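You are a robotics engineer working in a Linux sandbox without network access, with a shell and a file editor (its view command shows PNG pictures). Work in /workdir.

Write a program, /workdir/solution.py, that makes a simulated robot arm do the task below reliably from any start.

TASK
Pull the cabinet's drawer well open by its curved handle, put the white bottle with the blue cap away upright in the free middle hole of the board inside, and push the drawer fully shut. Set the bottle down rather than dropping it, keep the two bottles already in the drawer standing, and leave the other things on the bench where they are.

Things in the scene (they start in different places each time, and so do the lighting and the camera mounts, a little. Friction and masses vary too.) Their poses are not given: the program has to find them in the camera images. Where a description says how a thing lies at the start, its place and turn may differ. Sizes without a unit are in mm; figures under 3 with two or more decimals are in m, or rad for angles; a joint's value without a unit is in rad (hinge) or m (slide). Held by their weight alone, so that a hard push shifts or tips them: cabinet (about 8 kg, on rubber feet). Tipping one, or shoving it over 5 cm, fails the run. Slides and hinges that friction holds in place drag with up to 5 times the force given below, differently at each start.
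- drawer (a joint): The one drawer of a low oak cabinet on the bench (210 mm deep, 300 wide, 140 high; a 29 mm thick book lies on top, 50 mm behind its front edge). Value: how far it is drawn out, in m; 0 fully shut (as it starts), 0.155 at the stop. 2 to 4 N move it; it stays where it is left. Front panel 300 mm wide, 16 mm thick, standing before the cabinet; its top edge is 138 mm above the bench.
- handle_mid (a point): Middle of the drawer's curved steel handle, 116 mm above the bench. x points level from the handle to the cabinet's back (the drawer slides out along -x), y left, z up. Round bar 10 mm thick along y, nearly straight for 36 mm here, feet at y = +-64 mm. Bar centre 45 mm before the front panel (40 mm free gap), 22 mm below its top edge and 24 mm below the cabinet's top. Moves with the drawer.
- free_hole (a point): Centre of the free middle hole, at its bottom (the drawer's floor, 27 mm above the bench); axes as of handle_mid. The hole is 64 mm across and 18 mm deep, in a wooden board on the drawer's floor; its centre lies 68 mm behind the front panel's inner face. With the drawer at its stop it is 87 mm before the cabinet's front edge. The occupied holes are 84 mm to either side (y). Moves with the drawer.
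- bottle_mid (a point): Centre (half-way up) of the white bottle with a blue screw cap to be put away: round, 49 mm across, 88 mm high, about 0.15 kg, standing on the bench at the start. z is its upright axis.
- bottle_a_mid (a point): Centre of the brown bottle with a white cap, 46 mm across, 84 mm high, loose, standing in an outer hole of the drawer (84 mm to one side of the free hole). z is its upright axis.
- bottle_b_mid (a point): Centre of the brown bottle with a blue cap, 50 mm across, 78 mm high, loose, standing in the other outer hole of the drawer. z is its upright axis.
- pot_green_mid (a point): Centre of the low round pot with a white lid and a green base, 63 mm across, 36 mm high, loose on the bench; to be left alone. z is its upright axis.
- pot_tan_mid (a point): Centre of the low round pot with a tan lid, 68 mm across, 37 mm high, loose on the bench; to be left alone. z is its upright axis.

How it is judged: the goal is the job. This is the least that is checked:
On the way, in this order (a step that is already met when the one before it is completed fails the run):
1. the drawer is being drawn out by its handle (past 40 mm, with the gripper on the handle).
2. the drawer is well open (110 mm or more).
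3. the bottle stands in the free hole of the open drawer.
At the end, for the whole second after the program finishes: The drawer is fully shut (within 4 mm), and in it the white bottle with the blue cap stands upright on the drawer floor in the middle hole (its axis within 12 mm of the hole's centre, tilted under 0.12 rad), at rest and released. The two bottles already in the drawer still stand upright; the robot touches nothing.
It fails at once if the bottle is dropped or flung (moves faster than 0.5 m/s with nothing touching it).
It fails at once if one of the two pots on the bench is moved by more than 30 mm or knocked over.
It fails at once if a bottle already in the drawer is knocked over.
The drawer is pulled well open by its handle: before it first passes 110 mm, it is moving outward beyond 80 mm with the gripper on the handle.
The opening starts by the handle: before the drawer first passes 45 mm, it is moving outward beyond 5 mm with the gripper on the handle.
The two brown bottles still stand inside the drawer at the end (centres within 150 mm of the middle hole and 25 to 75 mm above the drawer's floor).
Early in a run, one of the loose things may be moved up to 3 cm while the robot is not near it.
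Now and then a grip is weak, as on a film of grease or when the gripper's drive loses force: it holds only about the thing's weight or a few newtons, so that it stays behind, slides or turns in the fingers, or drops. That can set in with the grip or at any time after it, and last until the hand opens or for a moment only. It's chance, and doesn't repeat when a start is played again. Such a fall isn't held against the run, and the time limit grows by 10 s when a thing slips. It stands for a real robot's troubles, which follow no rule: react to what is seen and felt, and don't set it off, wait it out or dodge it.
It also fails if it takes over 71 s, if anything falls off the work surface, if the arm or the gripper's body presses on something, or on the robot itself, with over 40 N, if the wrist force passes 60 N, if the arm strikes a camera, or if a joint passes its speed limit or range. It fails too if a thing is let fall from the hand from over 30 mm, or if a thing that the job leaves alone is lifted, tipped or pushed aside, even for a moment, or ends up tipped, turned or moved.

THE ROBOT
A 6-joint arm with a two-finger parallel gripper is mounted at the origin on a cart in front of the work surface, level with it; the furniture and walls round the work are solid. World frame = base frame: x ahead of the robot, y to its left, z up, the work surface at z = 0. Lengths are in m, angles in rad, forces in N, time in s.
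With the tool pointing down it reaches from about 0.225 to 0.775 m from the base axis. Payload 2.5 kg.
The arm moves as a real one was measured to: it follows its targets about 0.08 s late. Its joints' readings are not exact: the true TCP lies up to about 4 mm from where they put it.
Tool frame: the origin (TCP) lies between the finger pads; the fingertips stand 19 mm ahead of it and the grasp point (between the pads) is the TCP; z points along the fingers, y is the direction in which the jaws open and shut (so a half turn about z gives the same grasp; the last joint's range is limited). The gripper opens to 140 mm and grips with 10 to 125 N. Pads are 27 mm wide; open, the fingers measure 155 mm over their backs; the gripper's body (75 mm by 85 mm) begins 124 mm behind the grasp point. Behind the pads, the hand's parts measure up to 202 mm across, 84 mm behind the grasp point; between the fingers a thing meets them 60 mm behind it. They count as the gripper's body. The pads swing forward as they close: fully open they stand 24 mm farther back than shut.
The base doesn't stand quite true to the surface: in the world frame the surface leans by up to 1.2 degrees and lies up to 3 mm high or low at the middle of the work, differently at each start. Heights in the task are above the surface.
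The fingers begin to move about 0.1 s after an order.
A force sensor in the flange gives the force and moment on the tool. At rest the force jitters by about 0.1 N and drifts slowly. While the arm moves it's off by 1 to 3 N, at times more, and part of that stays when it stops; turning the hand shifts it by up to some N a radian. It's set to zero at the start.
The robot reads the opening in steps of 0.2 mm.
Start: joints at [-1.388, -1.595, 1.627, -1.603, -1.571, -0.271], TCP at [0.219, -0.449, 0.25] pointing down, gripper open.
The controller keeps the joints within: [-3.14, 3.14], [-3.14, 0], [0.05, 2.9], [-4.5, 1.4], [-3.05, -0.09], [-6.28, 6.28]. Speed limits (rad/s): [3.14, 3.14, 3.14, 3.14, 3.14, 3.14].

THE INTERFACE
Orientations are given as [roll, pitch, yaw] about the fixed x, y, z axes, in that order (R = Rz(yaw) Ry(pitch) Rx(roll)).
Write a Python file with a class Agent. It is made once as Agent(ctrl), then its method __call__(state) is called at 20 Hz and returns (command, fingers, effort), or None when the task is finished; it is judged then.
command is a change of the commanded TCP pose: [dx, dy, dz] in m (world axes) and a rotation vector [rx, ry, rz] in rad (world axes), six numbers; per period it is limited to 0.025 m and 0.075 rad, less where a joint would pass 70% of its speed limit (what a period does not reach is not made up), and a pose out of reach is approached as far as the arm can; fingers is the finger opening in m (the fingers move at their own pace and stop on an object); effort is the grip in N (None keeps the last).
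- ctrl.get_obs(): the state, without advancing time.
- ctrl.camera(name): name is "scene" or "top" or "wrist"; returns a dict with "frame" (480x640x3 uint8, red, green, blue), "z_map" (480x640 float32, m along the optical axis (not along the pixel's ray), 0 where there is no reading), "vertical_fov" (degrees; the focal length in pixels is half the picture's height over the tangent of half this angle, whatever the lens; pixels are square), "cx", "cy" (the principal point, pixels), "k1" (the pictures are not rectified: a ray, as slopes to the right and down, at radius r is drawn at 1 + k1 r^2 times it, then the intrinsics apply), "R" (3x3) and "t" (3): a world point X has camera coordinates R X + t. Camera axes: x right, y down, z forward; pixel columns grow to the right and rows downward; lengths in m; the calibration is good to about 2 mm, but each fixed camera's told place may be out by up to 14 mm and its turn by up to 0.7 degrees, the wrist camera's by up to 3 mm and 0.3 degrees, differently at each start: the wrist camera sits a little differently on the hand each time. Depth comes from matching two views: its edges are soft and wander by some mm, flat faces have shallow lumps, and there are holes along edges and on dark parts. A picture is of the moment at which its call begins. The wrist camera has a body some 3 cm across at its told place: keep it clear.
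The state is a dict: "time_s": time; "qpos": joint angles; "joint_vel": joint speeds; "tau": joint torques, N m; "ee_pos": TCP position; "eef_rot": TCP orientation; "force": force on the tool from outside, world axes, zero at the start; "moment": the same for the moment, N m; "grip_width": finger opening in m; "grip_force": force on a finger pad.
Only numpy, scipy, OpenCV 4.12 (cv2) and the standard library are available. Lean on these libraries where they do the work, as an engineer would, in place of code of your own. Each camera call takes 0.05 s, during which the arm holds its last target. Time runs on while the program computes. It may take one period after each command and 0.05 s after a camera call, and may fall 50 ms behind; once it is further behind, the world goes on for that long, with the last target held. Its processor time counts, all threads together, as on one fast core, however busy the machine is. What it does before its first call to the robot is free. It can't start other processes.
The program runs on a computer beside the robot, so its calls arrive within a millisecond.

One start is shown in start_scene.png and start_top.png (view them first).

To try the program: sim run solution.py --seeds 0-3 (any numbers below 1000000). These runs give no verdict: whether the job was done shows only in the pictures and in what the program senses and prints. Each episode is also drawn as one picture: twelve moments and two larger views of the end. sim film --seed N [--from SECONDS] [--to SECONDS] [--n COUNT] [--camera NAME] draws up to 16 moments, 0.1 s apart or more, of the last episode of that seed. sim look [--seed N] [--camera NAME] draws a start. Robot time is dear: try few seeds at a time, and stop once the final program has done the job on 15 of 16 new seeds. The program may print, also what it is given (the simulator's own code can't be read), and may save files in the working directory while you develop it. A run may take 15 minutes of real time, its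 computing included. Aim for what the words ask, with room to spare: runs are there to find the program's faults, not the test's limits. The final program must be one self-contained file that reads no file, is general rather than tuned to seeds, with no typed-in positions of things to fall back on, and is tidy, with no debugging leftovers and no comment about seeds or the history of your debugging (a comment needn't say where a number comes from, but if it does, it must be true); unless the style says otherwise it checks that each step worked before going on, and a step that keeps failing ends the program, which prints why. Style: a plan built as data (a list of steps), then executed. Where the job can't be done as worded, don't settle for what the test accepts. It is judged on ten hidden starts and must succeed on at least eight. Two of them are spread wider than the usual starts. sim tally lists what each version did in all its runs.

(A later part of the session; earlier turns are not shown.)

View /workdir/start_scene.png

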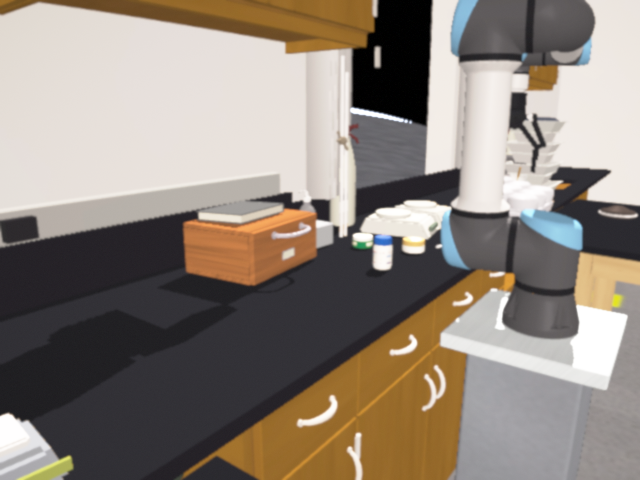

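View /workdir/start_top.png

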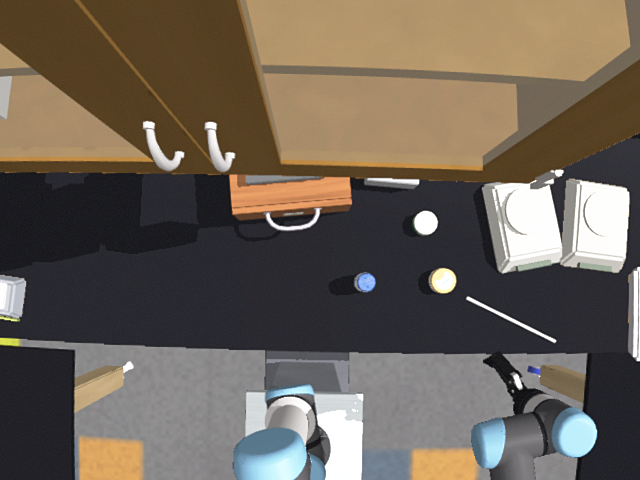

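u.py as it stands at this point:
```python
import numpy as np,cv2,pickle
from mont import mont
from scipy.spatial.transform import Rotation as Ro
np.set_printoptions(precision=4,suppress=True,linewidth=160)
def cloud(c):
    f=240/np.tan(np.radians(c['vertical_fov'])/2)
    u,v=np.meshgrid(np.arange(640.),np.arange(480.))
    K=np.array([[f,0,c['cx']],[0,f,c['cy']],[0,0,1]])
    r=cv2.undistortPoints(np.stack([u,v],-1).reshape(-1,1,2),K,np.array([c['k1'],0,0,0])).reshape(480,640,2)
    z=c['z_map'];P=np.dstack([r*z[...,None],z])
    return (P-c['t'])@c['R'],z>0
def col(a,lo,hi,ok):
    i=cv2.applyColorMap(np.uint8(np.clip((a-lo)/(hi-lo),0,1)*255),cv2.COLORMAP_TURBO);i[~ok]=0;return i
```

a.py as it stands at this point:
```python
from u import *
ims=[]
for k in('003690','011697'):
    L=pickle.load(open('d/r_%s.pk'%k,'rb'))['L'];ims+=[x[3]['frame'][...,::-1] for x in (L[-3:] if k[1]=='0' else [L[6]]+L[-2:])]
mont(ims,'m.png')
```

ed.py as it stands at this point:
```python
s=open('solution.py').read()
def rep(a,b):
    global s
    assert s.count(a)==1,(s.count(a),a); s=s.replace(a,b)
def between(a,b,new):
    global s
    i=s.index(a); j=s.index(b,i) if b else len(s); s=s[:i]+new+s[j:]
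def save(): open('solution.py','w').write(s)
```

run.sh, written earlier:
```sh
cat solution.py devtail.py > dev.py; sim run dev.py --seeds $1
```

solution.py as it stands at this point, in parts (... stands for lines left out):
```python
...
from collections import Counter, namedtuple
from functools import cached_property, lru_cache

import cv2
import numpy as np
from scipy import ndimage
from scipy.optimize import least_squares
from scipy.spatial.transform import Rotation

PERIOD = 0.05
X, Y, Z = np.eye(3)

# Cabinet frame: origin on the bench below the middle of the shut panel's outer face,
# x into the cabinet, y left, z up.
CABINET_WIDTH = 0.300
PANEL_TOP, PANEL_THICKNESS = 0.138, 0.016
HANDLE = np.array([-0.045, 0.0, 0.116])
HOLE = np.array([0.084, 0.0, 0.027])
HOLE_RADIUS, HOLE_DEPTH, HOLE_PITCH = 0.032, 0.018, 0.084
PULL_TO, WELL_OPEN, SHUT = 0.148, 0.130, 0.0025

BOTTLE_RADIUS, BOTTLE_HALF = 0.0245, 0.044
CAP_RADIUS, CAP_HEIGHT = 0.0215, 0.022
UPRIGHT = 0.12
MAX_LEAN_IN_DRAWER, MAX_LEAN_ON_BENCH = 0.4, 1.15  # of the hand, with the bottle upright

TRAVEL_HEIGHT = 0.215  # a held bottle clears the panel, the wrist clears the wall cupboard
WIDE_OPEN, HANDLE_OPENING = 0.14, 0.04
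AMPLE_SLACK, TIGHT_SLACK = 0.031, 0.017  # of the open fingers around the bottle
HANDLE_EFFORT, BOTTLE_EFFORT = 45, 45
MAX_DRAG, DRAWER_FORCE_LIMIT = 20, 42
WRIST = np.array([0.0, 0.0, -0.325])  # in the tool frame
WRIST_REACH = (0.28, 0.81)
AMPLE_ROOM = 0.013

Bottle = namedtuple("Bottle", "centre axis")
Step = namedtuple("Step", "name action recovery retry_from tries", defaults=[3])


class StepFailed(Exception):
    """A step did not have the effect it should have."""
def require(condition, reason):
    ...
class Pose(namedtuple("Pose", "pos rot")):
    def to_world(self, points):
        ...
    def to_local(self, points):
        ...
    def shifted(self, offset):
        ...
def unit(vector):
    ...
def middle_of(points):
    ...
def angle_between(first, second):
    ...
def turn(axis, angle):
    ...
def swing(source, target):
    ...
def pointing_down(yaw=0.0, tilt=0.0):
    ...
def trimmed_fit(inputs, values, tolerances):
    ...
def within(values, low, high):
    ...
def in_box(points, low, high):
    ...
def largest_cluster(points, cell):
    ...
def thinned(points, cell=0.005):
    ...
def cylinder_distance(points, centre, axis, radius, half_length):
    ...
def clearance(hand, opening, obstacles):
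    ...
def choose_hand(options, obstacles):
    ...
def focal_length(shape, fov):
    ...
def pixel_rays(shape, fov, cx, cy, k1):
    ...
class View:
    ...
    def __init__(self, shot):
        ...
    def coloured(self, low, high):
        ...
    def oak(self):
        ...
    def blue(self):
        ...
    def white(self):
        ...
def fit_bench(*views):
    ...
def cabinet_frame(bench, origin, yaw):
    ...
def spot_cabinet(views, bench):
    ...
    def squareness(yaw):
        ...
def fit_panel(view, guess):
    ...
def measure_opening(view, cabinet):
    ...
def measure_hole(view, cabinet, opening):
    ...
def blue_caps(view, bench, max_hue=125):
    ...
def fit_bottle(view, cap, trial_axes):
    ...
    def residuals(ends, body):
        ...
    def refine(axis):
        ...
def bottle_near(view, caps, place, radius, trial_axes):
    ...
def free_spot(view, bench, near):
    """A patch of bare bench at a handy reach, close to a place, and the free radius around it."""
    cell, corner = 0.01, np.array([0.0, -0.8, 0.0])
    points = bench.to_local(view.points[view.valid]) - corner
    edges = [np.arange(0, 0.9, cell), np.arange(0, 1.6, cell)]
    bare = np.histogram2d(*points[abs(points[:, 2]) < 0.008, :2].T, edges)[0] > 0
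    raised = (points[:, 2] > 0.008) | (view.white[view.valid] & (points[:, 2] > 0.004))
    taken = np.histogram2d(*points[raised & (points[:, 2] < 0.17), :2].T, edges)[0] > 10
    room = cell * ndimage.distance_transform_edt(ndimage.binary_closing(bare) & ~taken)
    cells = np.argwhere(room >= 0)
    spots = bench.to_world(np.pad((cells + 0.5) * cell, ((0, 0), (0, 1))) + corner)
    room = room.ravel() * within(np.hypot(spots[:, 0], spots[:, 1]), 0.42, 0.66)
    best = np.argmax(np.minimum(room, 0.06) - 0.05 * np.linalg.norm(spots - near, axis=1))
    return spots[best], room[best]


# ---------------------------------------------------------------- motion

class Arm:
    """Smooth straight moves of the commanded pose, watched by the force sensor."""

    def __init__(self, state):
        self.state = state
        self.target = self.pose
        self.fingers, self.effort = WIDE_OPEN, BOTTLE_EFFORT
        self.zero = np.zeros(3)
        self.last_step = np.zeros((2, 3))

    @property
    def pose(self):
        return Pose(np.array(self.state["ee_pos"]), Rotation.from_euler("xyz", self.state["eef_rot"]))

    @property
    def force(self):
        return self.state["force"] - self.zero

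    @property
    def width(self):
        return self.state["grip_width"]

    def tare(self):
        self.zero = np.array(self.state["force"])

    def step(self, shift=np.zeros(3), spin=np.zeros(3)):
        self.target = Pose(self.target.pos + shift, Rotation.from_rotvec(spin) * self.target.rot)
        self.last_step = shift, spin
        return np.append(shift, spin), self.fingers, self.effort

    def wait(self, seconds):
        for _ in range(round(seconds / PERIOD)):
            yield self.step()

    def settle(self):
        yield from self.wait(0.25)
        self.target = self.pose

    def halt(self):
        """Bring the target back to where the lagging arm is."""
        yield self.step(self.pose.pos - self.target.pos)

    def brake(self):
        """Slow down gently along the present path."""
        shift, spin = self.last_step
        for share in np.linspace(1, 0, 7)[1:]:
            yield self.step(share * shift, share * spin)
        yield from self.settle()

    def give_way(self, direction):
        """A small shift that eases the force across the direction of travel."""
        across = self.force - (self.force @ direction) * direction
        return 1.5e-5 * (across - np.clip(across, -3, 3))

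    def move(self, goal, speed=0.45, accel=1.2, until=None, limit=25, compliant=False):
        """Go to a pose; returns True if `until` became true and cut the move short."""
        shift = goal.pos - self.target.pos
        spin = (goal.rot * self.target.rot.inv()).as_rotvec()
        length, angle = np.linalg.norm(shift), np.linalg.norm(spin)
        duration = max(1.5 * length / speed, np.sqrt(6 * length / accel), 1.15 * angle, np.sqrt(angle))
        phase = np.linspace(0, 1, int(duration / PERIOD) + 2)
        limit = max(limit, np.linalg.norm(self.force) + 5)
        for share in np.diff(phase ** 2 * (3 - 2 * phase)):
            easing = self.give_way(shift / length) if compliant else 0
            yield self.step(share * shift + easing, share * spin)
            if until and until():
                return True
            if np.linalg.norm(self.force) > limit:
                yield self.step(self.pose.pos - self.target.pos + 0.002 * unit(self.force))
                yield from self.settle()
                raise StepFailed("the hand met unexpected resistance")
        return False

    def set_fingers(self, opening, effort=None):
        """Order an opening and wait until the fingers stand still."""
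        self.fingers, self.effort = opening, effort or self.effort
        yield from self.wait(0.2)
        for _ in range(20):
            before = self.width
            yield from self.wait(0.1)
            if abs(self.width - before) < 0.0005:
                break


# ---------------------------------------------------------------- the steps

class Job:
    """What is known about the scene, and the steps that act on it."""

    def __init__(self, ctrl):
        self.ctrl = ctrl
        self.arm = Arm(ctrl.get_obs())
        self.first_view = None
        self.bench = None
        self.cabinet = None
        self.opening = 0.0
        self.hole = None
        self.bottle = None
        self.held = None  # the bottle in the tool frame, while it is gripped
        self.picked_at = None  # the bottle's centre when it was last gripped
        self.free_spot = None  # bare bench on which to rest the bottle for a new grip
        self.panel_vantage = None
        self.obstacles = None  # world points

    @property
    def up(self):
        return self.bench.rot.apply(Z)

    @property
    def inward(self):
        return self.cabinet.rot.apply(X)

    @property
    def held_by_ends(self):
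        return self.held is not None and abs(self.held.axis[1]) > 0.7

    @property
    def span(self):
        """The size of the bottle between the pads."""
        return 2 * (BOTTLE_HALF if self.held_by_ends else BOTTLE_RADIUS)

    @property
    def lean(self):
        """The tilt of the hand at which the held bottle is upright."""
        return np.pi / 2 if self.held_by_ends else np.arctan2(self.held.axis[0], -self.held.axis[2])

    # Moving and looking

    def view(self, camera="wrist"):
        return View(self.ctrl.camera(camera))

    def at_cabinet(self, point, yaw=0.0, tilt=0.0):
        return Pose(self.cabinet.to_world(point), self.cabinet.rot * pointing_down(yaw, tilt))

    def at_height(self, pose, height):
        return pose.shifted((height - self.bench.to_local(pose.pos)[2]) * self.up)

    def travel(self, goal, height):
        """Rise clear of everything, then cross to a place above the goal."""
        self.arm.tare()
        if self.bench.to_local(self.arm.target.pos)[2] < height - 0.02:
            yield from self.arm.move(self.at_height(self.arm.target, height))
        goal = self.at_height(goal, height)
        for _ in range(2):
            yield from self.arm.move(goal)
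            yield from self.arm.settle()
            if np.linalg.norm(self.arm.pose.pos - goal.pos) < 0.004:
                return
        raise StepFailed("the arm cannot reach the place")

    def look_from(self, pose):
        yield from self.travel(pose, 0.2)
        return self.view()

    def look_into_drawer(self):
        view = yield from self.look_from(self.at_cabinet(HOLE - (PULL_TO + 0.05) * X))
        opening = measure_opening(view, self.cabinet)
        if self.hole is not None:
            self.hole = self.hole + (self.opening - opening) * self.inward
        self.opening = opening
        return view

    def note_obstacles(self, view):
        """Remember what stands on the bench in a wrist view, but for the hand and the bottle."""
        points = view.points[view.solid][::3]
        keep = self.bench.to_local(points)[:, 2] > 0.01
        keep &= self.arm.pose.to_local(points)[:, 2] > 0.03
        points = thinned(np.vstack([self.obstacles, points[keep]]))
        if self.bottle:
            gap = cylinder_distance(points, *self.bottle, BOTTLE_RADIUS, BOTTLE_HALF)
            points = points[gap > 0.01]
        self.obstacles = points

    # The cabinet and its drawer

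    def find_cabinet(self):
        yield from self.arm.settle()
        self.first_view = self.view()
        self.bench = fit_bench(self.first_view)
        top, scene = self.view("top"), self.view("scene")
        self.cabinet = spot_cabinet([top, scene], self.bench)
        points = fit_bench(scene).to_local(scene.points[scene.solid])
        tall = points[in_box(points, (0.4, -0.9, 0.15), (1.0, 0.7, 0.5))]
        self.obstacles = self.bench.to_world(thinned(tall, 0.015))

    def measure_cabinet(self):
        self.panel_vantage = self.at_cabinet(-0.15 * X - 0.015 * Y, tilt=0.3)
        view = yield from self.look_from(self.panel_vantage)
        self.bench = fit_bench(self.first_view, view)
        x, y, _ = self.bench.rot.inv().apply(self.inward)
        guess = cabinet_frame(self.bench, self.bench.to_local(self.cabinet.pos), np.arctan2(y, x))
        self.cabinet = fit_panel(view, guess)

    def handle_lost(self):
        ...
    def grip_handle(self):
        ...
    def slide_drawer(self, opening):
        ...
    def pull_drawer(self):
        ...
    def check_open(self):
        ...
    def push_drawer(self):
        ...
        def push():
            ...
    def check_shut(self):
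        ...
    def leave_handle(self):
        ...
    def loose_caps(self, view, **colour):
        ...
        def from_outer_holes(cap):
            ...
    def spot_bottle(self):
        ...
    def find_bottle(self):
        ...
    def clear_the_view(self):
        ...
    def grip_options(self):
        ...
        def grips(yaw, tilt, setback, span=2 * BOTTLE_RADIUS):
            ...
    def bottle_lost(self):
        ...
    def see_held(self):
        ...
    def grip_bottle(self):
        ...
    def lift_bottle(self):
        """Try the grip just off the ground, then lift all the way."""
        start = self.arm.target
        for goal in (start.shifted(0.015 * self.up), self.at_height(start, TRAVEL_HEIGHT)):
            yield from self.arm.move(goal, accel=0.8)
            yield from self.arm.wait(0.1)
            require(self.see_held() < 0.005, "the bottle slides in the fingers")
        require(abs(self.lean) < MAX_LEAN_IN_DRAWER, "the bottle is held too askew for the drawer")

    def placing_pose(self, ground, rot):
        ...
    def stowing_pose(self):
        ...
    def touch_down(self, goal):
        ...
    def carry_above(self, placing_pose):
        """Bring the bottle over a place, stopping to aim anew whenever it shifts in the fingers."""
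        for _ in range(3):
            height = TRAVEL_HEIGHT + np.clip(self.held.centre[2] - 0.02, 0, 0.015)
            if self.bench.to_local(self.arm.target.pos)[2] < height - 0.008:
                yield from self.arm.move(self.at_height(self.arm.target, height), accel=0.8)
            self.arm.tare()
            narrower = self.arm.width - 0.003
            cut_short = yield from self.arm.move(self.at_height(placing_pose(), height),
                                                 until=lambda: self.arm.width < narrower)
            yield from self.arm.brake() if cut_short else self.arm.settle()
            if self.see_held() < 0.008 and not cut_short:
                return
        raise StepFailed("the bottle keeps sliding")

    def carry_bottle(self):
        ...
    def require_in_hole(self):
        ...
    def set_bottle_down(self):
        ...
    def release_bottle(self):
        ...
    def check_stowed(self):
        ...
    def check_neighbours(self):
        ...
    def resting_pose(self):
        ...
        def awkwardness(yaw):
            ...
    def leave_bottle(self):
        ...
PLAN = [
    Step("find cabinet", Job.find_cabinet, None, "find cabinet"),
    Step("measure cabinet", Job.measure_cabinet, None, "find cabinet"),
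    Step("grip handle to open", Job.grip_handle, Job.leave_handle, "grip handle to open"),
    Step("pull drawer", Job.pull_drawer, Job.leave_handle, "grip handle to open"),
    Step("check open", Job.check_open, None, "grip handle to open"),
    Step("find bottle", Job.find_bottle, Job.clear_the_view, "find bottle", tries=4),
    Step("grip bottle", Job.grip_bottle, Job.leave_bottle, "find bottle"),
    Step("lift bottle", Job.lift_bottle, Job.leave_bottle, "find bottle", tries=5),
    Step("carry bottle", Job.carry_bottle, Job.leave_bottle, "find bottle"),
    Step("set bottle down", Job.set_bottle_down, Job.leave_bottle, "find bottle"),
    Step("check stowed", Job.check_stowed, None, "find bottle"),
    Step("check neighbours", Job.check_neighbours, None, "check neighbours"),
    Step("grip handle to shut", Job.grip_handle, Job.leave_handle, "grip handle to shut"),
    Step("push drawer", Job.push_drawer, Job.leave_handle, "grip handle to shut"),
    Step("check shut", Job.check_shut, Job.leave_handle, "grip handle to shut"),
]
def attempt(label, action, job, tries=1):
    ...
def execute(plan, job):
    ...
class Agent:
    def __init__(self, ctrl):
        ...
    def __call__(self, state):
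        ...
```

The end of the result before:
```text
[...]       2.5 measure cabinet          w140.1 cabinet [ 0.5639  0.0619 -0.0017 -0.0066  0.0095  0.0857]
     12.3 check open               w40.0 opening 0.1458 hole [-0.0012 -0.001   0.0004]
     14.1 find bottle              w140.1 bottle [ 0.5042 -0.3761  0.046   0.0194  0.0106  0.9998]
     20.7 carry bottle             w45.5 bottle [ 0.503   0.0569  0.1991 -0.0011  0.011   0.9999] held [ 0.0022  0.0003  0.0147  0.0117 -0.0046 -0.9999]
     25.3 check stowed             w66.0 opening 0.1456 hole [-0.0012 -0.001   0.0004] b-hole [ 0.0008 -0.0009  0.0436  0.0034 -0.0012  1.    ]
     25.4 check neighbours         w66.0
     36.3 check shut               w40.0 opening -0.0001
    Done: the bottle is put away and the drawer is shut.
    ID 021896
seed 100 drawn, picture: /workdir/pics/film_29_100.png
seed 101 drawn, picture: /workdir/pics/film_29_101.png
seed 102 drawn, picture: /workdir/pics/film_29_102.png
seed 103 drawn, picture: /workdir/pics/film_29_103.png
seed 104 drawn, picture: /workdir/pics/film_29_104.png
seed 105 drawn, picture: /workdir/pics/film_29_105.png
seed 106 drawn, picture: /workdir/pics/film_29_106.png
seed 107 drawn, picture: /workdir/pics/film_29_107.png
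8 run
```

```bash
cd /workdir; sim film --seed 103 --from 14.2 --to 15.2 --n 4 --camera scene; cat > a.py <<'E'
from u import *
from solution import *
ims=[]
for k in('073037','053792','014200'):
    d=pickle.load(open('d/r_%s.pk'%k,'rb'));c=d['L'][2][3];v=View(c);P=fit_bench(v).to_local(v.points)
    im=c['frame'][...,::-1];ims+=[cv2.resize(im[0:120,240:400],(640,480)),cv2.resize(col(P[...,2],.5,.7,v.valid)[0:120,240:400],(640,480),interpolation=0)]
    p=P[v.solid];p=p[in_box(p,(.45,-.8,.45),(.92,.8,.7))];p=p[np.argsort(-p[:,2])];pl=np.zeros((480,640));pl[((.93-p[:,0])*400).astype(int),((.8-p[:,1])*400).astype(int)]=p[:,2];ims+=[cv2.dilate(col(pl,.5,.7,pl>0),np.ones((2,2)))]
    for y in np.arange(-.5,.3,.05):print('%.2f'%y,[round(float(p[m,2].min()),3) if (m:=in_box(p,(x,y,0),(x+.05,y+.05,1))).any() else '-' for x in np.arange(.55,.85,.05)])
mont(ims,'m.png')
E
python3 a.py
```

View /workdir/m.png

```text
picture: /workdir/pics/part_0_103.png
-0.50 ['-', '-', '-', '-', '-', 0.451]
-0.45 ['-', 0.58, '-', 0.46, 0.493, 0.451]
-0.40 ['-', 0.564, '-', 0.451, '-', 0.619]
-0.35 ['-', 0.617, 0.617, 0.622, 0.623, 0.621]
-0.30 ['-', 0.62, '-', '-', '-', '-']
-0.25 ['-', 0.621, '-', '-', '-', '-']
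-0.20 ['-', 0.62, '-', '-', '-', 0.65]
-0.15 ['-', 0.619, '-', '-', '-', 0.653]
-0.10 ['-', 0.618, '-', '-', '-', '-']
-0.05 ['-', 0.617, '-', '-', '-', '-']
-0.00 ['-', 0.618, '-', '-', '-', '-']
0.05 ['-', 0.618, '-', '-', '-', 0.65]
0.10 ['-', 0.617, '-', '-', '-', 0.648]
0.15 ['-', 0.616, '-', '-', '-', 0.649]
0.20 ['-', 0.617, '-', '-', '-', 0.65]
0.25 ['-', 0.616, '-', '-', '-', 0.651]
-0.50 ['-', '-', '-', '-', '-', 0.451]
-0.45 ['-', '-', '-', '-', 0.45, 0.451]
-0.40 ['-', 0.56, '-', '-', 0.523, 0.451]
-0.35 ['-', 0.65, 0.617, 0.62, 0.615, 0.616]
-0.30 ['-', 0.63, 0.614, 0.621, 0.617, 0.631]
-0.25 ['-', 0.62, 0.617, '-', '-', '-']
-0.20 ['-', 0.621, 0.619, '-', '-', '-']
-0.15 ['-', 0.619, 0.62, '-', '-', '-']
-0.10 ['-', 0.621, 0.62, '-', '-', '-']
-0.05 ['-', 0.613, 0.613, '-', '-', '-']
-0.00 ['-', 0.613, 0.613, '-', '-', '-']
0.05 ['-', 0.616, 0.617, '-', '-', '-']
0.10 ['-', 0.618, 0.617, '-', '-', '-']
0.15 ['-', 0.615, 0.615, '-', '-', '-']
0.20 ['-', 0.617, 0.617, '-', '-', '-']
0.25 ['-', 0.615, 0.616, '-', '-', '-']
-0.50 ['-', '-', '-', '-', '-', 0.45]
-0.45 ['-', '-', '-', 0.519, 0.452, 0.45]
-0.40 ['-', 0.563, '-', 0.452, 0.452, 0.458]
-0.35 ['-', 0.614, 0.616, 0.618, 0.617, 0.616]
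-0.30 ['-', 0.616, 0.615, '-', '-', '-']
-0.25 ['-', 0.616, '-', '-', '-', '-']
-0.20 ['-', 0.62, '-', '-', '-', '-']
-0.15 ['-', 0.619, '-', '-', '-', '-']
-0.10 ['-', 0.62, '-', '-', '-', 0.651]
-0.05 ['-', 0.62, '-', '-', '-', 0.651]
-0.00 ['-', 0.619, '-', '-', '-', 0.65]
0.05 ['-', 0.617, '-', '-', '-', 0.651]
0.10 ['-', 0.617, '-', '-', '-', 0.649]
0.15 ['-', 0.617, '-', '-', '-', 0.649]
0.20 ['-', 0.617, '-', '-', '-', 0.649]
0.25 ['-', 0.618, '-', '-', '-', 0.648]
```

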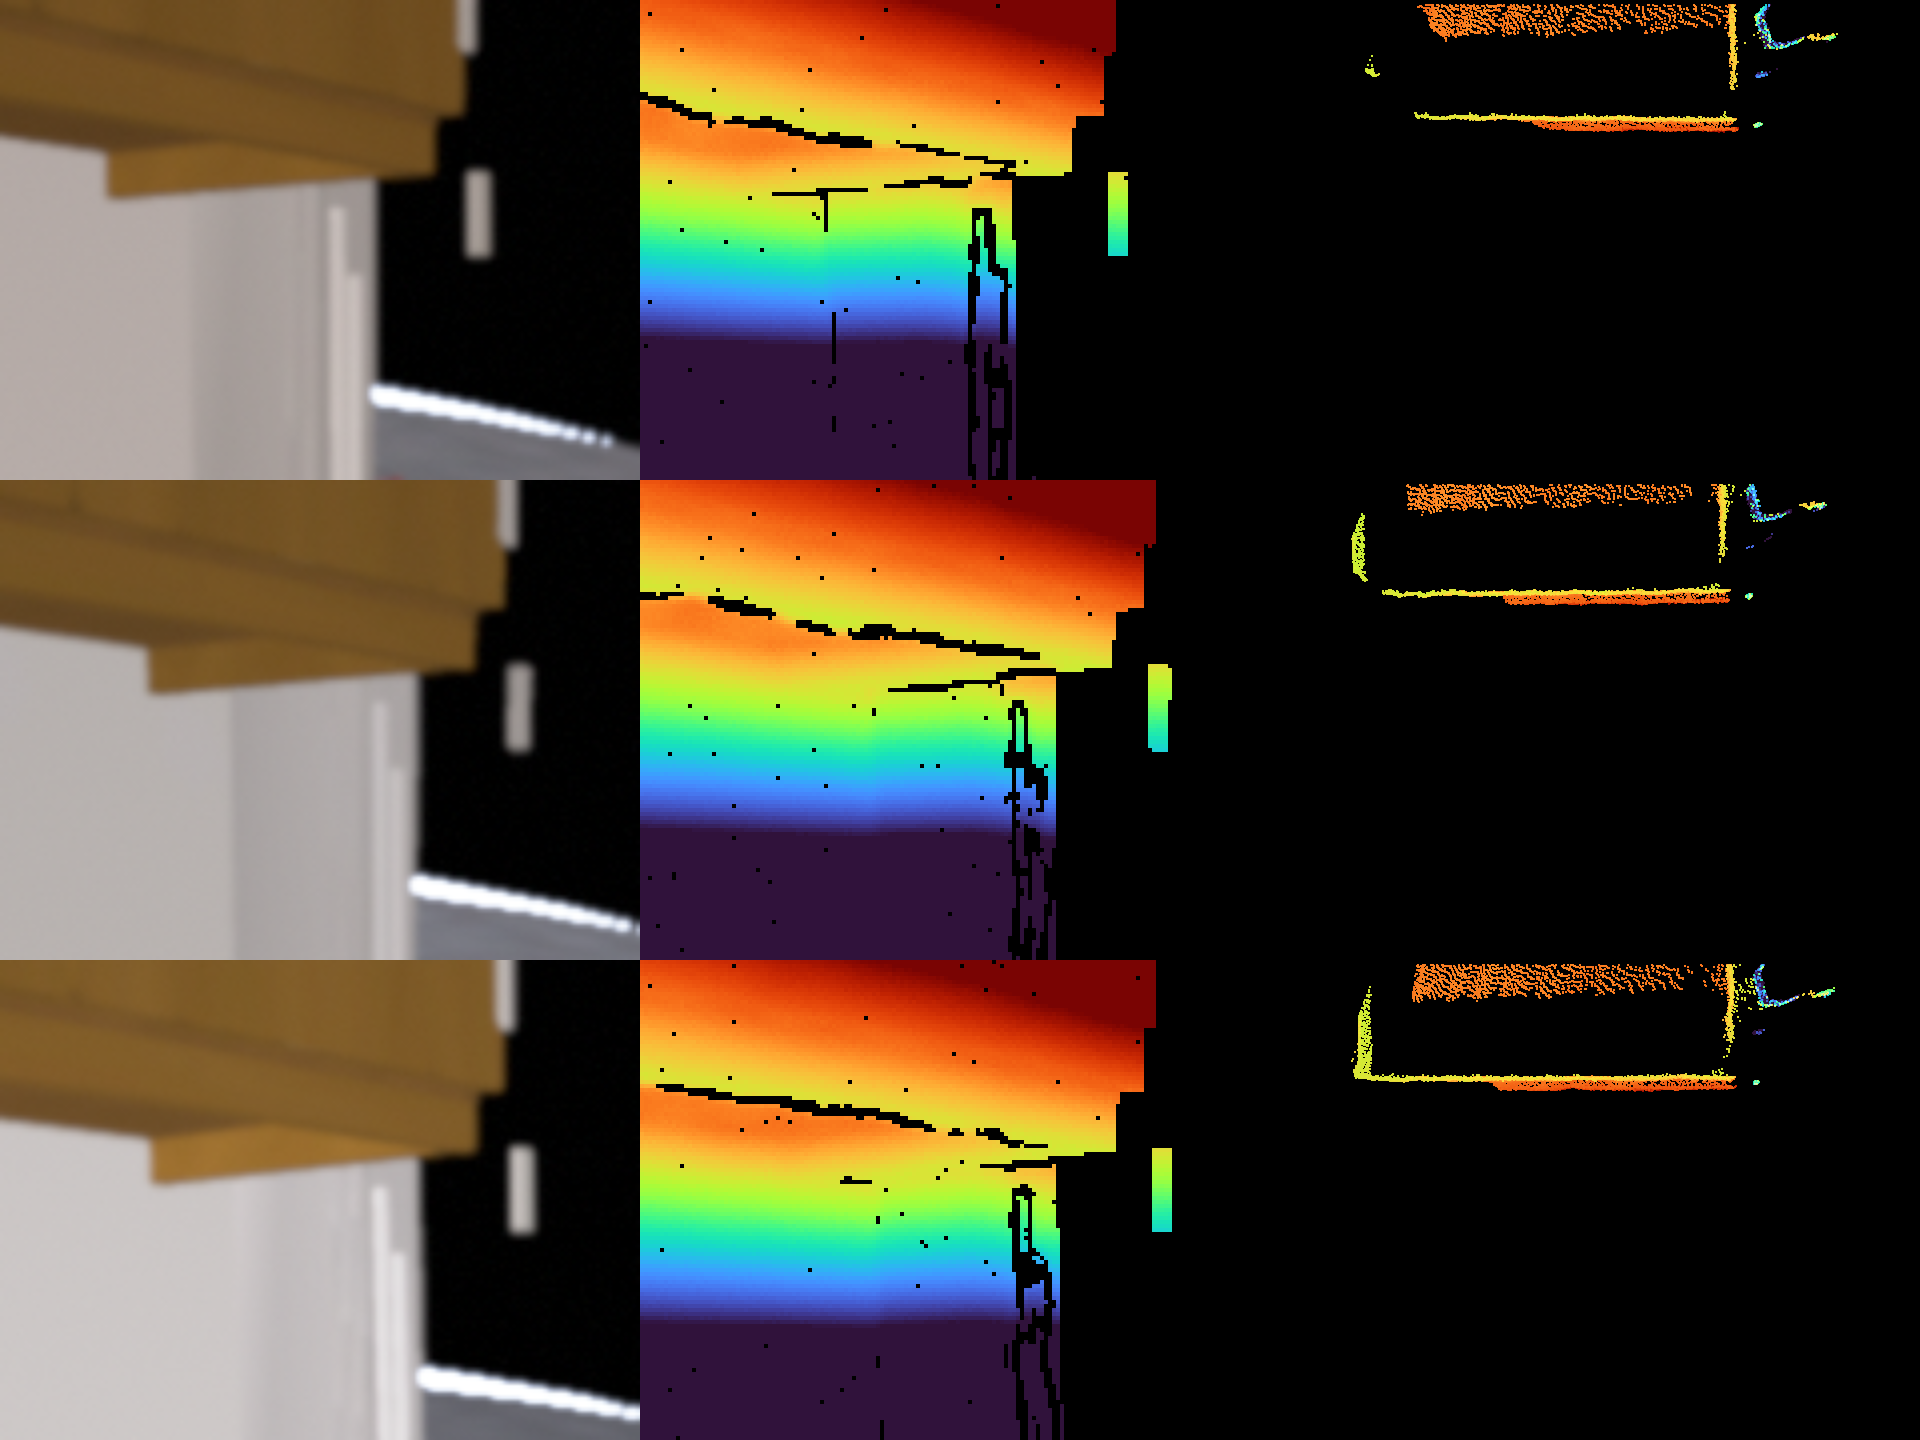

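```bash
cd /workdir; cat > e10.py <<'E'
from ed import *
rep("WRIST_REACH = (0.28, 0.81)","""WRIST_REACH = (0.28, 0.81)
WRIST_TOP = 0.38  # above the TCP
WRIST_BERTH = 0.11  # kept between the wrist's axis and a low overhang, unless ducking under it""")
rep("WIDE_OPEN, HANDLE_OPENING =","DUCK_HEIGHT = 0.145  # under a low overhang; the fingertips still clear a standing bottle\nWIDE_OPEN, HANDLE_OPENING =")
rep("        self.obstacles = None  # world points\n","        self.obstacles = None  # world points\n        self.overhang = None  # world points that the wrist would strike at travel height\n")
between("    def travel(self","    def look_from",'''    def under_overhang(self, hand):
        wrist = hand.to_world(WRIST)[:2]
        joints = [wrist, wrist - 0.08 * unit(wrist)]
        return (cdist(joints, self.overhang[:, :2]) < WRIST_BERTH).any()

    def route(self, goal, height):
        """Waypoints that rise to a height and cross to above the goal, ducking where needed."""
        start = self.arm.target
        spin = (goal.rot * start.rot.inv()).as_rotvec()
        line = [Pose(start.pos + share * (goal.pos - start.pos), turn(spin, share) * start.rot)
                for share in np.linspace(0, 1, 41)]
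        low = np.flatnonzero([self.under_overhang(pose) for pose in line])
        stops = [(start, height), (goal, height)]
        if len(low):
            way_in, way_out = line[max(low[0] - 1, 0)], line[min(low[-1] + 1, len(line) - 1)]
            stops = [(way_in, DUCK_HEIGHT), (way_out, DUCK_HEIGHT)]
            if low[0] > 0:
                stops = [(start, height), (way_in, height)] + stops
            if low[-1] < len(line) - 1:
                stops += [(way_out, height), (goal, height)]
        poses = [start] + [self.at_height(*stop) for stop in stops]
        distinct = [pose for before, pose in zip(poses, poses[1:-1])
                    if np.linalg.norm(pose.to_world(WRIST) - before.to_world(WRIST)) > 0.022]
        return distinct + poses[-1:]

    def travel(self, goal, height):
        for _ in range(2):
            for waypoint in self.route(goal, height):
                self.arm.tare()
                yield from self.arm.move(waypoint)
            yield from self.arm.settle()
            if np.linalg.norm(self.arm.pose.pos - waypoint.pos) < 0.004:
                return
        raise StepFailed("the arm cannot reach the place")

''')
rep("from scipy.spatial.transform","from scipy.spatial.distance import cdist\nfrom scipy.spatial.transform")
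between("    # The cabinet and its drawer","    def measure_cabinet",'''    def survey(self):
        """Find the bench, the tall things on it and whatever hangs low over it."""
        yield from self.arm.settle()
        self.first_view = self.view()
        self.bench = fit_bench(self.first_view)
        scene = self.view("scene")
        points = fit_bench(scene).to_local(scene.points)
        tall = scene.solid & in_box(points, (0.4, -0.9, 0.15), (1.0, 0.7, 0.5))
        highest = TRAVEL_HEIGHT + WRIST_TOP - 0.005
        hanging = scene.valid & in_box(points, (0.45, -0.9, 0.53), (0.85, 0.7, highest))
        self.obstacles = self.bench.to_world(thinned(points[tall], 0.015))
        self.overhang = self.bench.to_world(thinned(points[hanging], 0.01))

    # The cabinet and its drawer

    def find_cabinet(self):
        yield from self.arm.wait(PERIOD)
        self.cabinet = spot_cabinet([self.view("top"), self.view("scene")], self.bench)

''')
rep('PLAN = [\n','PLAN = [\n    Step("survey", Job.survey, None, "survey"),\n')
rep("self.at_height(start, TRAVEL_HEIGHT)):","self.route(start, TRAVEL_HEIGHT)[-1]):")
between("            height = TRAVEL_HEIGHT + np.clip","            yield from self.arm.brake() if",'''            narrower = self.arm.width - 0.003
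            for waypoint in self.route(placing_pose(), TRAVEL_HEIGHT):
                self.arm.tare()
                cut_short = yield from self.arm.move(waypoint, limit=15,
                                                     until=lambda: self.arm.width < narrower)
                if cut_short:
                    break
''')
rep("duration = max(1.5 * length / speed, np.sqrt(6 * length / accel), 1.15 * angle, np.sqrt(angle))","duration = max(1.5 * length / speed, np.sqrt(6 * length / accel),\n                       1.15 * angle, np.sqrt(angle))")
save()
E
grep -q under_overhang solution.py || python3 e10.py
cat > a.py <<'E'
from u import *
from solution import *
import glob
for f in glob.glob('d/r_*.pk'):
    d=pickle.load(open(f,'rb'));v=View([x for x in d['L'] if x[0]=='scene'][0][3]);P=fit_bench(v).to_local(v.points)
    p=P[v.valid&in_box(P,(.45,-.9,.53),(.85,.7,.59))];q=p[p[:,0]<.7];print(len(p),p.min(0),p.max(0),len(q),q.min(0),q.max(0))
E
python3 a.py; sh run.sh 103
```

```text
524 [ 0.612  -0.5846  0.5301] [ 0.8499 -0.3772  0.59  ] 56 [ 0.612  -0.399   0.5588] [ 0.6286 -0.3772  0.5899]
474 [ 0.6187 -0.5848  0.5301] [ 0.85   -0.384   0.5898] 50 [ 0.6187 -0.4027  0.5604] [ 0.6343 -0.3841  0.5898]
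597 [ 0.6138 -0.5774  0.5303] [ 0.8499 -0.3741  0.5899] 50 [ 0.6138 -0.3973  0.5616] [ 0.6272 -0.3791  0.5898]
508 [ 0.6083 -0.6003  0.5303] [ 0.85   -0.3976  0.5899] 45 [ 0.6083 -0.4163  0.5646] [ 0.6245 -0.3976  0.5896]
641 [ 0.6019 -0.5775  0.53  ] [ 0.85   -0.3743  0.5899] 57 [ 0.6019 -0.394   0.5574] [ 0.6201 -0.3743  0.5884]
370 [ 0.5341 -0.8702  0.53  ] [ 0.8499 -0.3695  0.5898] 51 [ 0.5341 -0.8702  0.5314] [ 0.6462 -0.3695  0.5882]
525 [ 0.6176 -0.5676  0.5302] [ 0.8499 -0.362   0.5898] 59 [ 0.6176 -0.3849  0.5596] [ 0.6334 -0.362   0.5897]
565 [ 0.6175 -0.5806  0.5303] [ 0.8499 -0.371   0.59  ] 57 [ 0.6175 -0.3957  0.5601] [ 0.629  -0.371   0.5899]
536 [ 0.6128 -0.5858  0.53  ] [ 0.85   -0.3806  0.5899] 50 [ 0.6128 -0.406   0.5612] [ 0.6278 -0.3806  0.5888]
417 [ 0.4746 -0.8381  0.53  ] [ 0.8499 -0.379   0.5898] 64 [ 0.4746 -0.8381  0.5368] [ 0.6428 -0.379   0.5882]
460 [ 0.6184 -0.5841  0.5301] [ 0.8499 -0.3764  0.5899] 50 [ 0.6184 -0.3969  0.5601] [ 0.6341 -0.3764  0.5878]
441 [ 0.6212 -0.5791  0.5302] [ 0.8499 -0.3763  0.5899] 51 [ 0.6212 -0.396   0.5598] [ 0.6355 -0.3763  0.5893]
360 [ 0.6345 -0.5549  0.5301] [ 0.85   -0.3874  0.5898] 43 [ 0.6345 -0.4087  0.5649] [ 0.6498 -0.3876  0.5898]
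350 [ 0.6362 -0.5234  0.5302] [ 0.8496 -0.3641  0.59  ] 55 [ 0.6362 -0.3841  0.5578] [ 0.6483 -0.3641  0.59  ]
501 [ 0.4521 -0.729   0.53  ] [ 0.8493 -0.3737  0.5899] 53 [ 0.4521 -0.729   0.5429] [ 0.6305 -0.3768  0.5892]
468 [ 0.6257 -0.5777  0.5302] [ 0.85   -0.3788  0.59  ] 55 [ 0.6257 -0.3968  0.5584] [ 0.6388 -0.3788  0.5888]
seed 103: ran (40.02 s, 0.07 s of it while the program computed)
  peaks (forces smoothed over 0.04 s; joint_speed as a share of its limit): {'wrist_N': 22.06, 'joint_speed': 0.43}
  printed:
      0.2 survey                   w140.1 opening 0.0
      0.4 find cabinet             w140.1 cabinet [ 0.6368  0.1104 -0.0054  0.0041 -0.0011  0.13  ]
      3.3 measure cabinet          w140.1 cabinet [ 0.6436  0.0966 -0.0055  0.0001 -0.0045  0.1249]
      7.3 grip handle to open      w7.4
     10.3 pull drawer              w40.0
     13.2 check open               w40.0 opening 0.1486 hole [-0.0008 -0.0009  0.0018]
     14.9 find bottle              w140.1 bottle [ 0.5907 -0.3833  0.0395 -0.0014  0.0088  1.    ]
     18.4 grip bottle              w45.8 bottle [ 0.593  -0.3852  0.0408  0.0064  0.0113  0.9999] held [ 0.0024  0.0012  0.0131  0.0084 -0.0138 -0.9999]
     19.9 lift bottle              w45.8 bottle [ 0.5925 -0.3848  0.1257  0.0084  0.0019  1.    ] held [ 0.0024  0.0009  0.0133  0.0122 -0.0054 -0.9999]
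     22.9 carry bottle             w45.8 bottle [ 0.5776  0.0874  0.196  -0.0093 -0.0001  1.    ] held [ 0.0022  0.0009  0.0132  0.0072 -0.0011 -1.    ]
     25.9 set bottle down          w66.0 b-hole [ 0.0009 -0.0008  0.045  -0.003   0.0064  1.    ]
     27.4 check stowed             w66.0 opening 0.1482 hole [-0.0008 -0.0009  0.0018] b-hole [ 0.0003 -0.0014  0.0444 -0.0061  0.0078  1.    ]
     27.6 check neighbours         w66.0
     31.6 grip handle to shut      w7.4
     35.9 push drawer              w40.0
     38.6 check shut               w40.0 opening -0.0
    Done: the bottle is put away and the drawer is shut.
    ID 019248
seed 103 drawn, picture: /workdir/pics/film_30_103.png
1 run
```

```bash
cd /workdir; sim run solution.py --seeds 200-215 | tee l2.txt | grep -v "printed:"
```

```text
seed 200: ran (38.11 s, 0.06 s of it while the program computed)
  peaks (forces smoothed over 0.04 s; joint_speed as a share of its limit): {'wrist_N': 18.14, 'joint_speed': 0.41}
    Done: the bottle is put away and the drawer is shut.
seed 201: ran (38.8 s)
  peaks (forces smoothed over 0.04 s; joint_speed as a share of its limit): {'wrist_N': 22.73, 'joint_speed': 0.4}
    Done: the bottle is put away and the drawer is shut.
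seed 202: ran (39.0 s, 0.05 s of it while the program computed)
  peaks (forces smoothed over 0.04 s; joint_speed as a share of its limit): {'wrist_N': 17.71, 'joint_speed': 0.43}
    Done: the bottle is put away and the drawer is shut.
seed 203: ran (39.3 s)
  peaks (forces smoothed over 0.04 s; joint_speed as a share of its limit): {'wrist_N': 19.12, 'joint_speed': 0.44}
    Done: the bottle is put away and the drawer is shut.
seed 204: ran (37.8 s, 0.05 s of it while the program computed)
  peaks (forces smoothed over 0.04 s; joint_speed as a share of its limit): {'wrist_N': 20.32, 'joint_speed': 0.41}
    Done: the bottle is put away and the drawer is shut.
seed 205: ran (38.4 s)
  peaks (forces smoothed over 0.04 s; joint_speed as a share of its limit): {'wrist_N': 22.58, 'joint_speed': 0.42}
    Done: the bottle is put away and the drawer is shut.
seed 206: ran (39.91 s, 0.06 s of it while the program computed)
  peaks (forces smoothed over 0.04 s; joint_speed as a share of its limit): {'wrist_N': 20.93, 'joint_speed': 0.43}
    Done: the bottle is put away and the drawer is shut.
seed 207: ran (37.9 s)
  peaks (forces smoothed over 0.04 s; joint_speed as a share of its limit): {'wrist_N': 17.88, 'joint_speed': 0.43}
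    Done: the bottle is put away and the drawer is shut.
seed 208: ran (39.5 s)
  peaks (forces smoothed over 0.04 s; joint_speed as a share of its limit): {'wrist_N': 20.16, 'joint_speed': 0.44}
    Done: the bottle is put away and the drawer is shut.
seed 209: ran (39.75 s)
  peaks (forces smoothed over 0.04 s; joint_speed as a share of its limit): {'wrist_N': 15.87, 'joint_speed': 0.45}
    Done: the bottle is put away and the drawer is shut.
seed 210: ran (37.9 s)
  peaks (forces smoothed over 0.04 s; joint_speed as a share of its limit): {'wrist_N': 18.16, 'joint_speed': 0.43}
    Done: the bottle is put away and the drawer is shut.
seed 211: ran (37.85 s)
  peaks (forces smoothed over 0.04 s; joint_speed as a share of its limit): {'wrist_N': 20.75, 'joint_speed': 0.42}
    Done: the bottle is put away and the drawer is shut.
seed 212: ran (40.15 s)
  peaks (forces smoothed over 0.04 s; joint_speed as a share of its limit): {'wrist_N': 24.68, 'joint_speed': 0.47}
    Done: the bottle is put away and the drawer is shut.
seed 213: ran (38.9 s)
  peaks (forces smoothed over 0.04 s; joint_speed as a share of its limit): {'wrist_N': 21.2, 'joint_speed': 0.42}
    Done: the bottle is put away and the drawer is shut.
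seed 214: ran (38.2 s)
  peaks (forces smoothed over 0.04 s; joint_speed as a share of its limit): {'wrist_N': 25.95, 'joint_speed': 0.45}
    Done: the bottle is put away and the drawer is shut.
seed 215: ran (38.6 s)
  peaks (forces smoothed over 0.04 s; joint_speed as a share of its limit): {'wrist_N': 21.95, 'joint_speed': 0.45}
    Done: the bottle is put away and the drawer is shut.
seed 200 drawn, picture: /workdir/pics/film_46_200.png
seed 201 drawn, picture: /workdir/pics/film_46_201.png
seed 202 drawn, picture: /workdir/pics/film_46_202.png
seed 203 drawn, picture: /workdir/pics/film_46_203.png
seed 204 drawn, picture: /workdir/pics/film_46_204.png
seed 205 drawn, picture: /workdir/pics/film_46_205.png
seed 206 drawn, picture: /workdir/pics/film_46_206.png
seed 207 drawn, picture: /workdir/pics/film_46_207.png
seed 208 drawn, picture: /workdir/pics/film_46_208.png
seed 209 drawn, picture: /workdir/pics/film_46_209.png
seed 210 drawn, picture: /workdir/pics/film_46_210.png
seed 211 drawn, picture: /workdir/pics/film_46_211.png
seed 212 drawn, picture: /workdir/pics/film_46_212.png
seed 213 drawn, picture: /workdir/pics/film_46_213.png
seed 214 drawn, picture: /workdir/pics/film_46_214.png
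seed 215 drawn, picture: /workdir/pics/film_46_215.png
16 run
```

```bash
cd /workdir; for s in $(seq 200 215); do sim film --seed $s --from 13 --to 31.3 --n 2 --camera top; done > f.txt; cat > a.py <<'E'
from u import *
ims=[cv2.imread(l.split()[-1]) for l in open('f.txt') if 'picture' in l];print(ims[0].shape)
o=[]
for i in ims:
    h=i.shape[0];w=h*4//3
    o+=[cv2.resize(np.hstack([i[int(h*.3):int(h*.72),k*w+int(w*.22):k*w+int(w*.82)] for k in(0,1)]),(660,180))]
mont([np.pad(x,((0,4),(0,6),(0,0)),constant_values=255) for x in o],'m.png',3)
E
python3 a.py; sim tally; grep -n "seed\|open(\|pickle" solution.py | grep -v check_open
```

View /workdir/m.png

```text
(450, 1200, 3)
versions 1-4: 9 runs
version 5, dev.py: 4 runs, on seeds 13-16; peak wrist force 25 N, highest fall 0 mm, largest shift of a thing to be left alone 0 mm
version 6, drop_test.py: 1 runs, on seeds 14; peak wrist force 6 N, highest fall 90 mm, largest shift of a thing to be left alone 0 mm
version 7, drop_test.py: 1 runs, on seeds 15; peak wrist force 11 N, highest fall 103 mm, largest shift of a thing to be left alone 0 mm
version 8, drop_test.py: 1 runs, on seeds 14; peak wrist force 23 N, highest fall 79 mm, largest shift of a thing to be left alone 0 mm
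version 9, drop_test.py: 1 runs, on seeds 15; peak wrist force 11 N, highest fall 81 mm, largest shift of a thing to be left alone 3 mm
version 10, drop_test.py: 1 runs, on seeds 15; peak wrist force 20 N, highest fall 90 mm, largest shift of a thing to be left alone 0 mm
version 11, drop_test.py: 1 runs, on seeds 16; peak wrist force 33 N, highest fall 108 mm, largest shift of a thing to be left alone 0 mm
version 12, drop_test.py: 1 runs, on seeds 12; peak wrist force 18 N, highest fall 98 mm, largest shift of a thing to be left alone 0 mm
version 13, drop_test.py: 1 runs, on seeds 16; peak wrist force 16 N, highest fall 108 mm, largest shift of a thing to be left alone 0 mm
version 14, dev.py: 8 runs, on seeds 100-107; peak wrist force 22 N, highest fall 0 mm, largest shift of a thing to be left alone 0 mm
version 15, dev.py: 1 runs, on seeds 103; peak wrist force 22 N, highest fall 0 mm, largest shift of a thing to be left alone 0 mm
version 16, solution.py as it stands: 16 runs, on seeds 200-215; peak wrist force 26 N, highest fall 0 mm, largest shift of a thing to be left alone 0 mm
```

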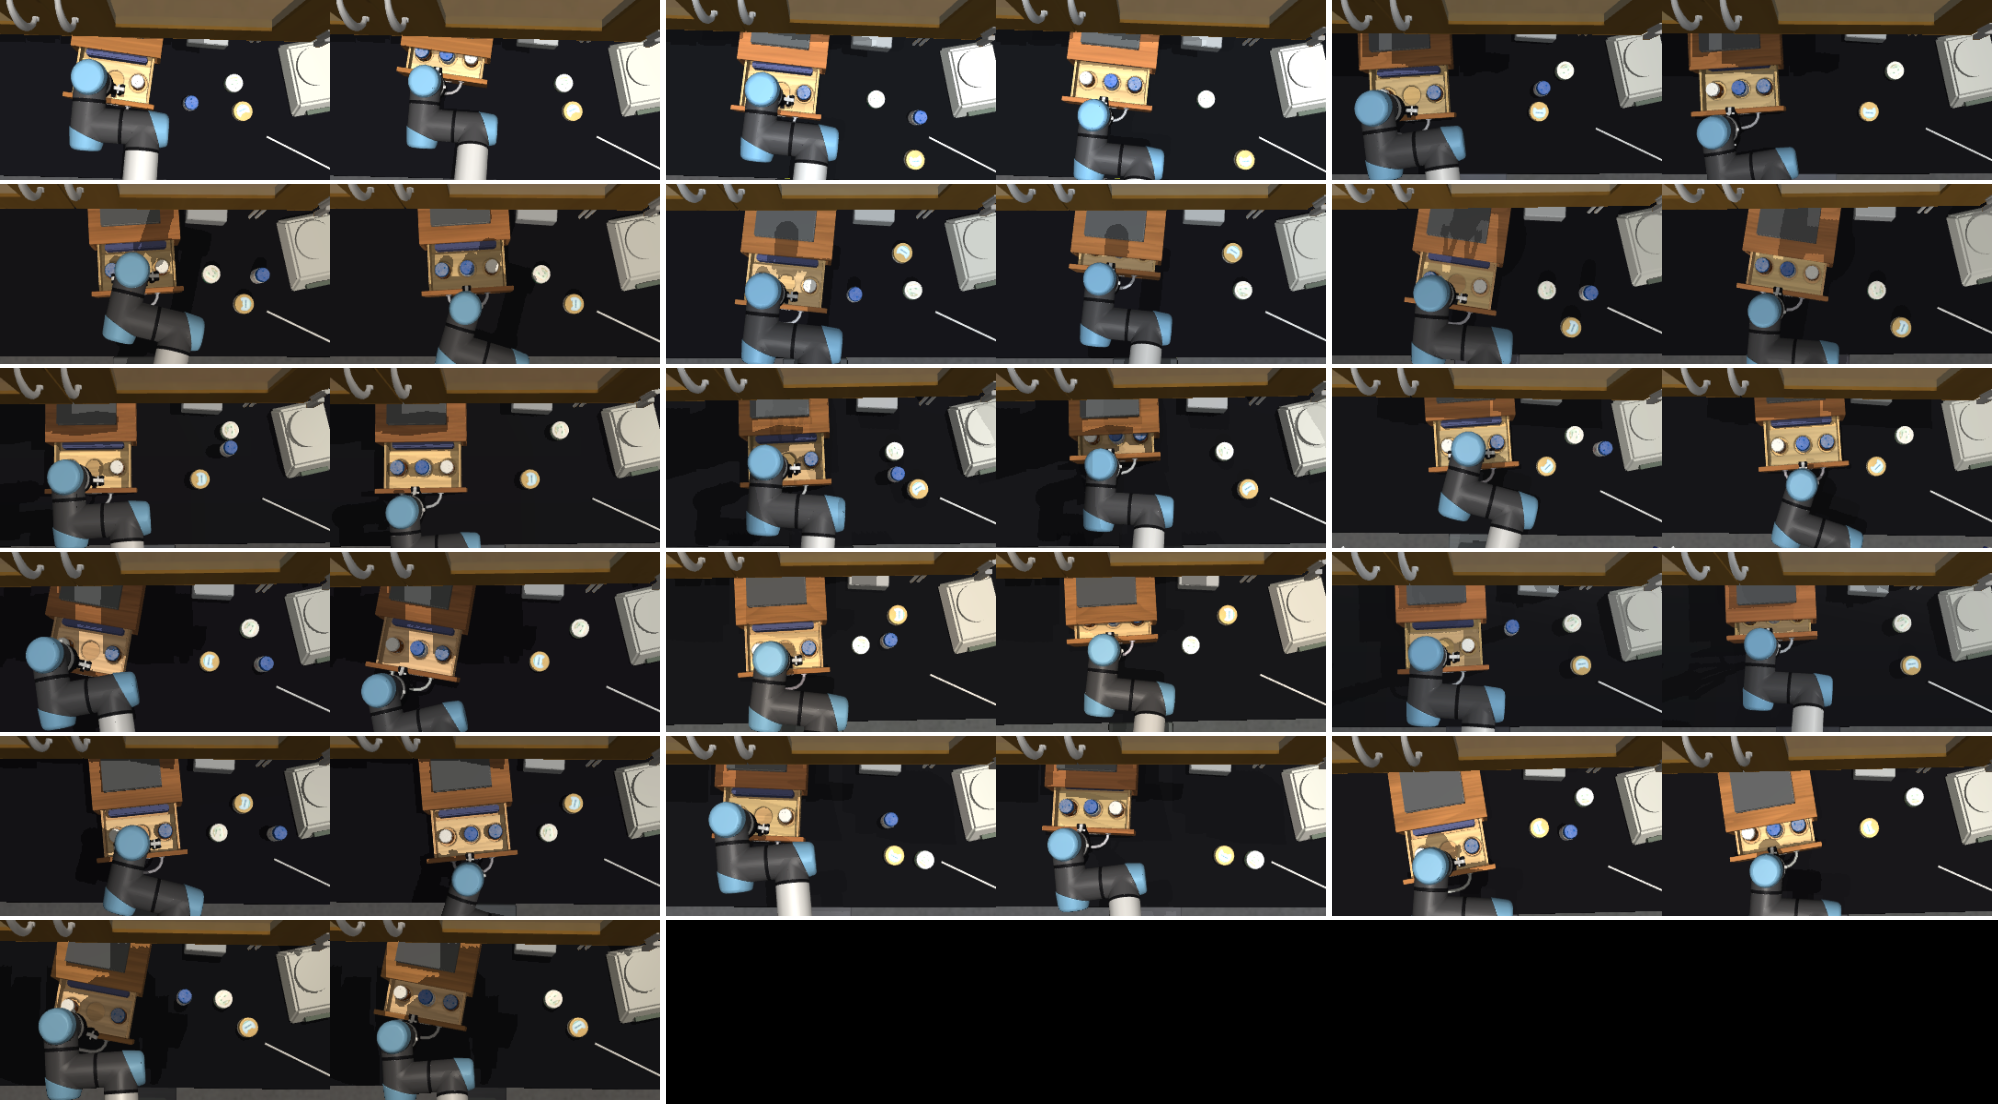

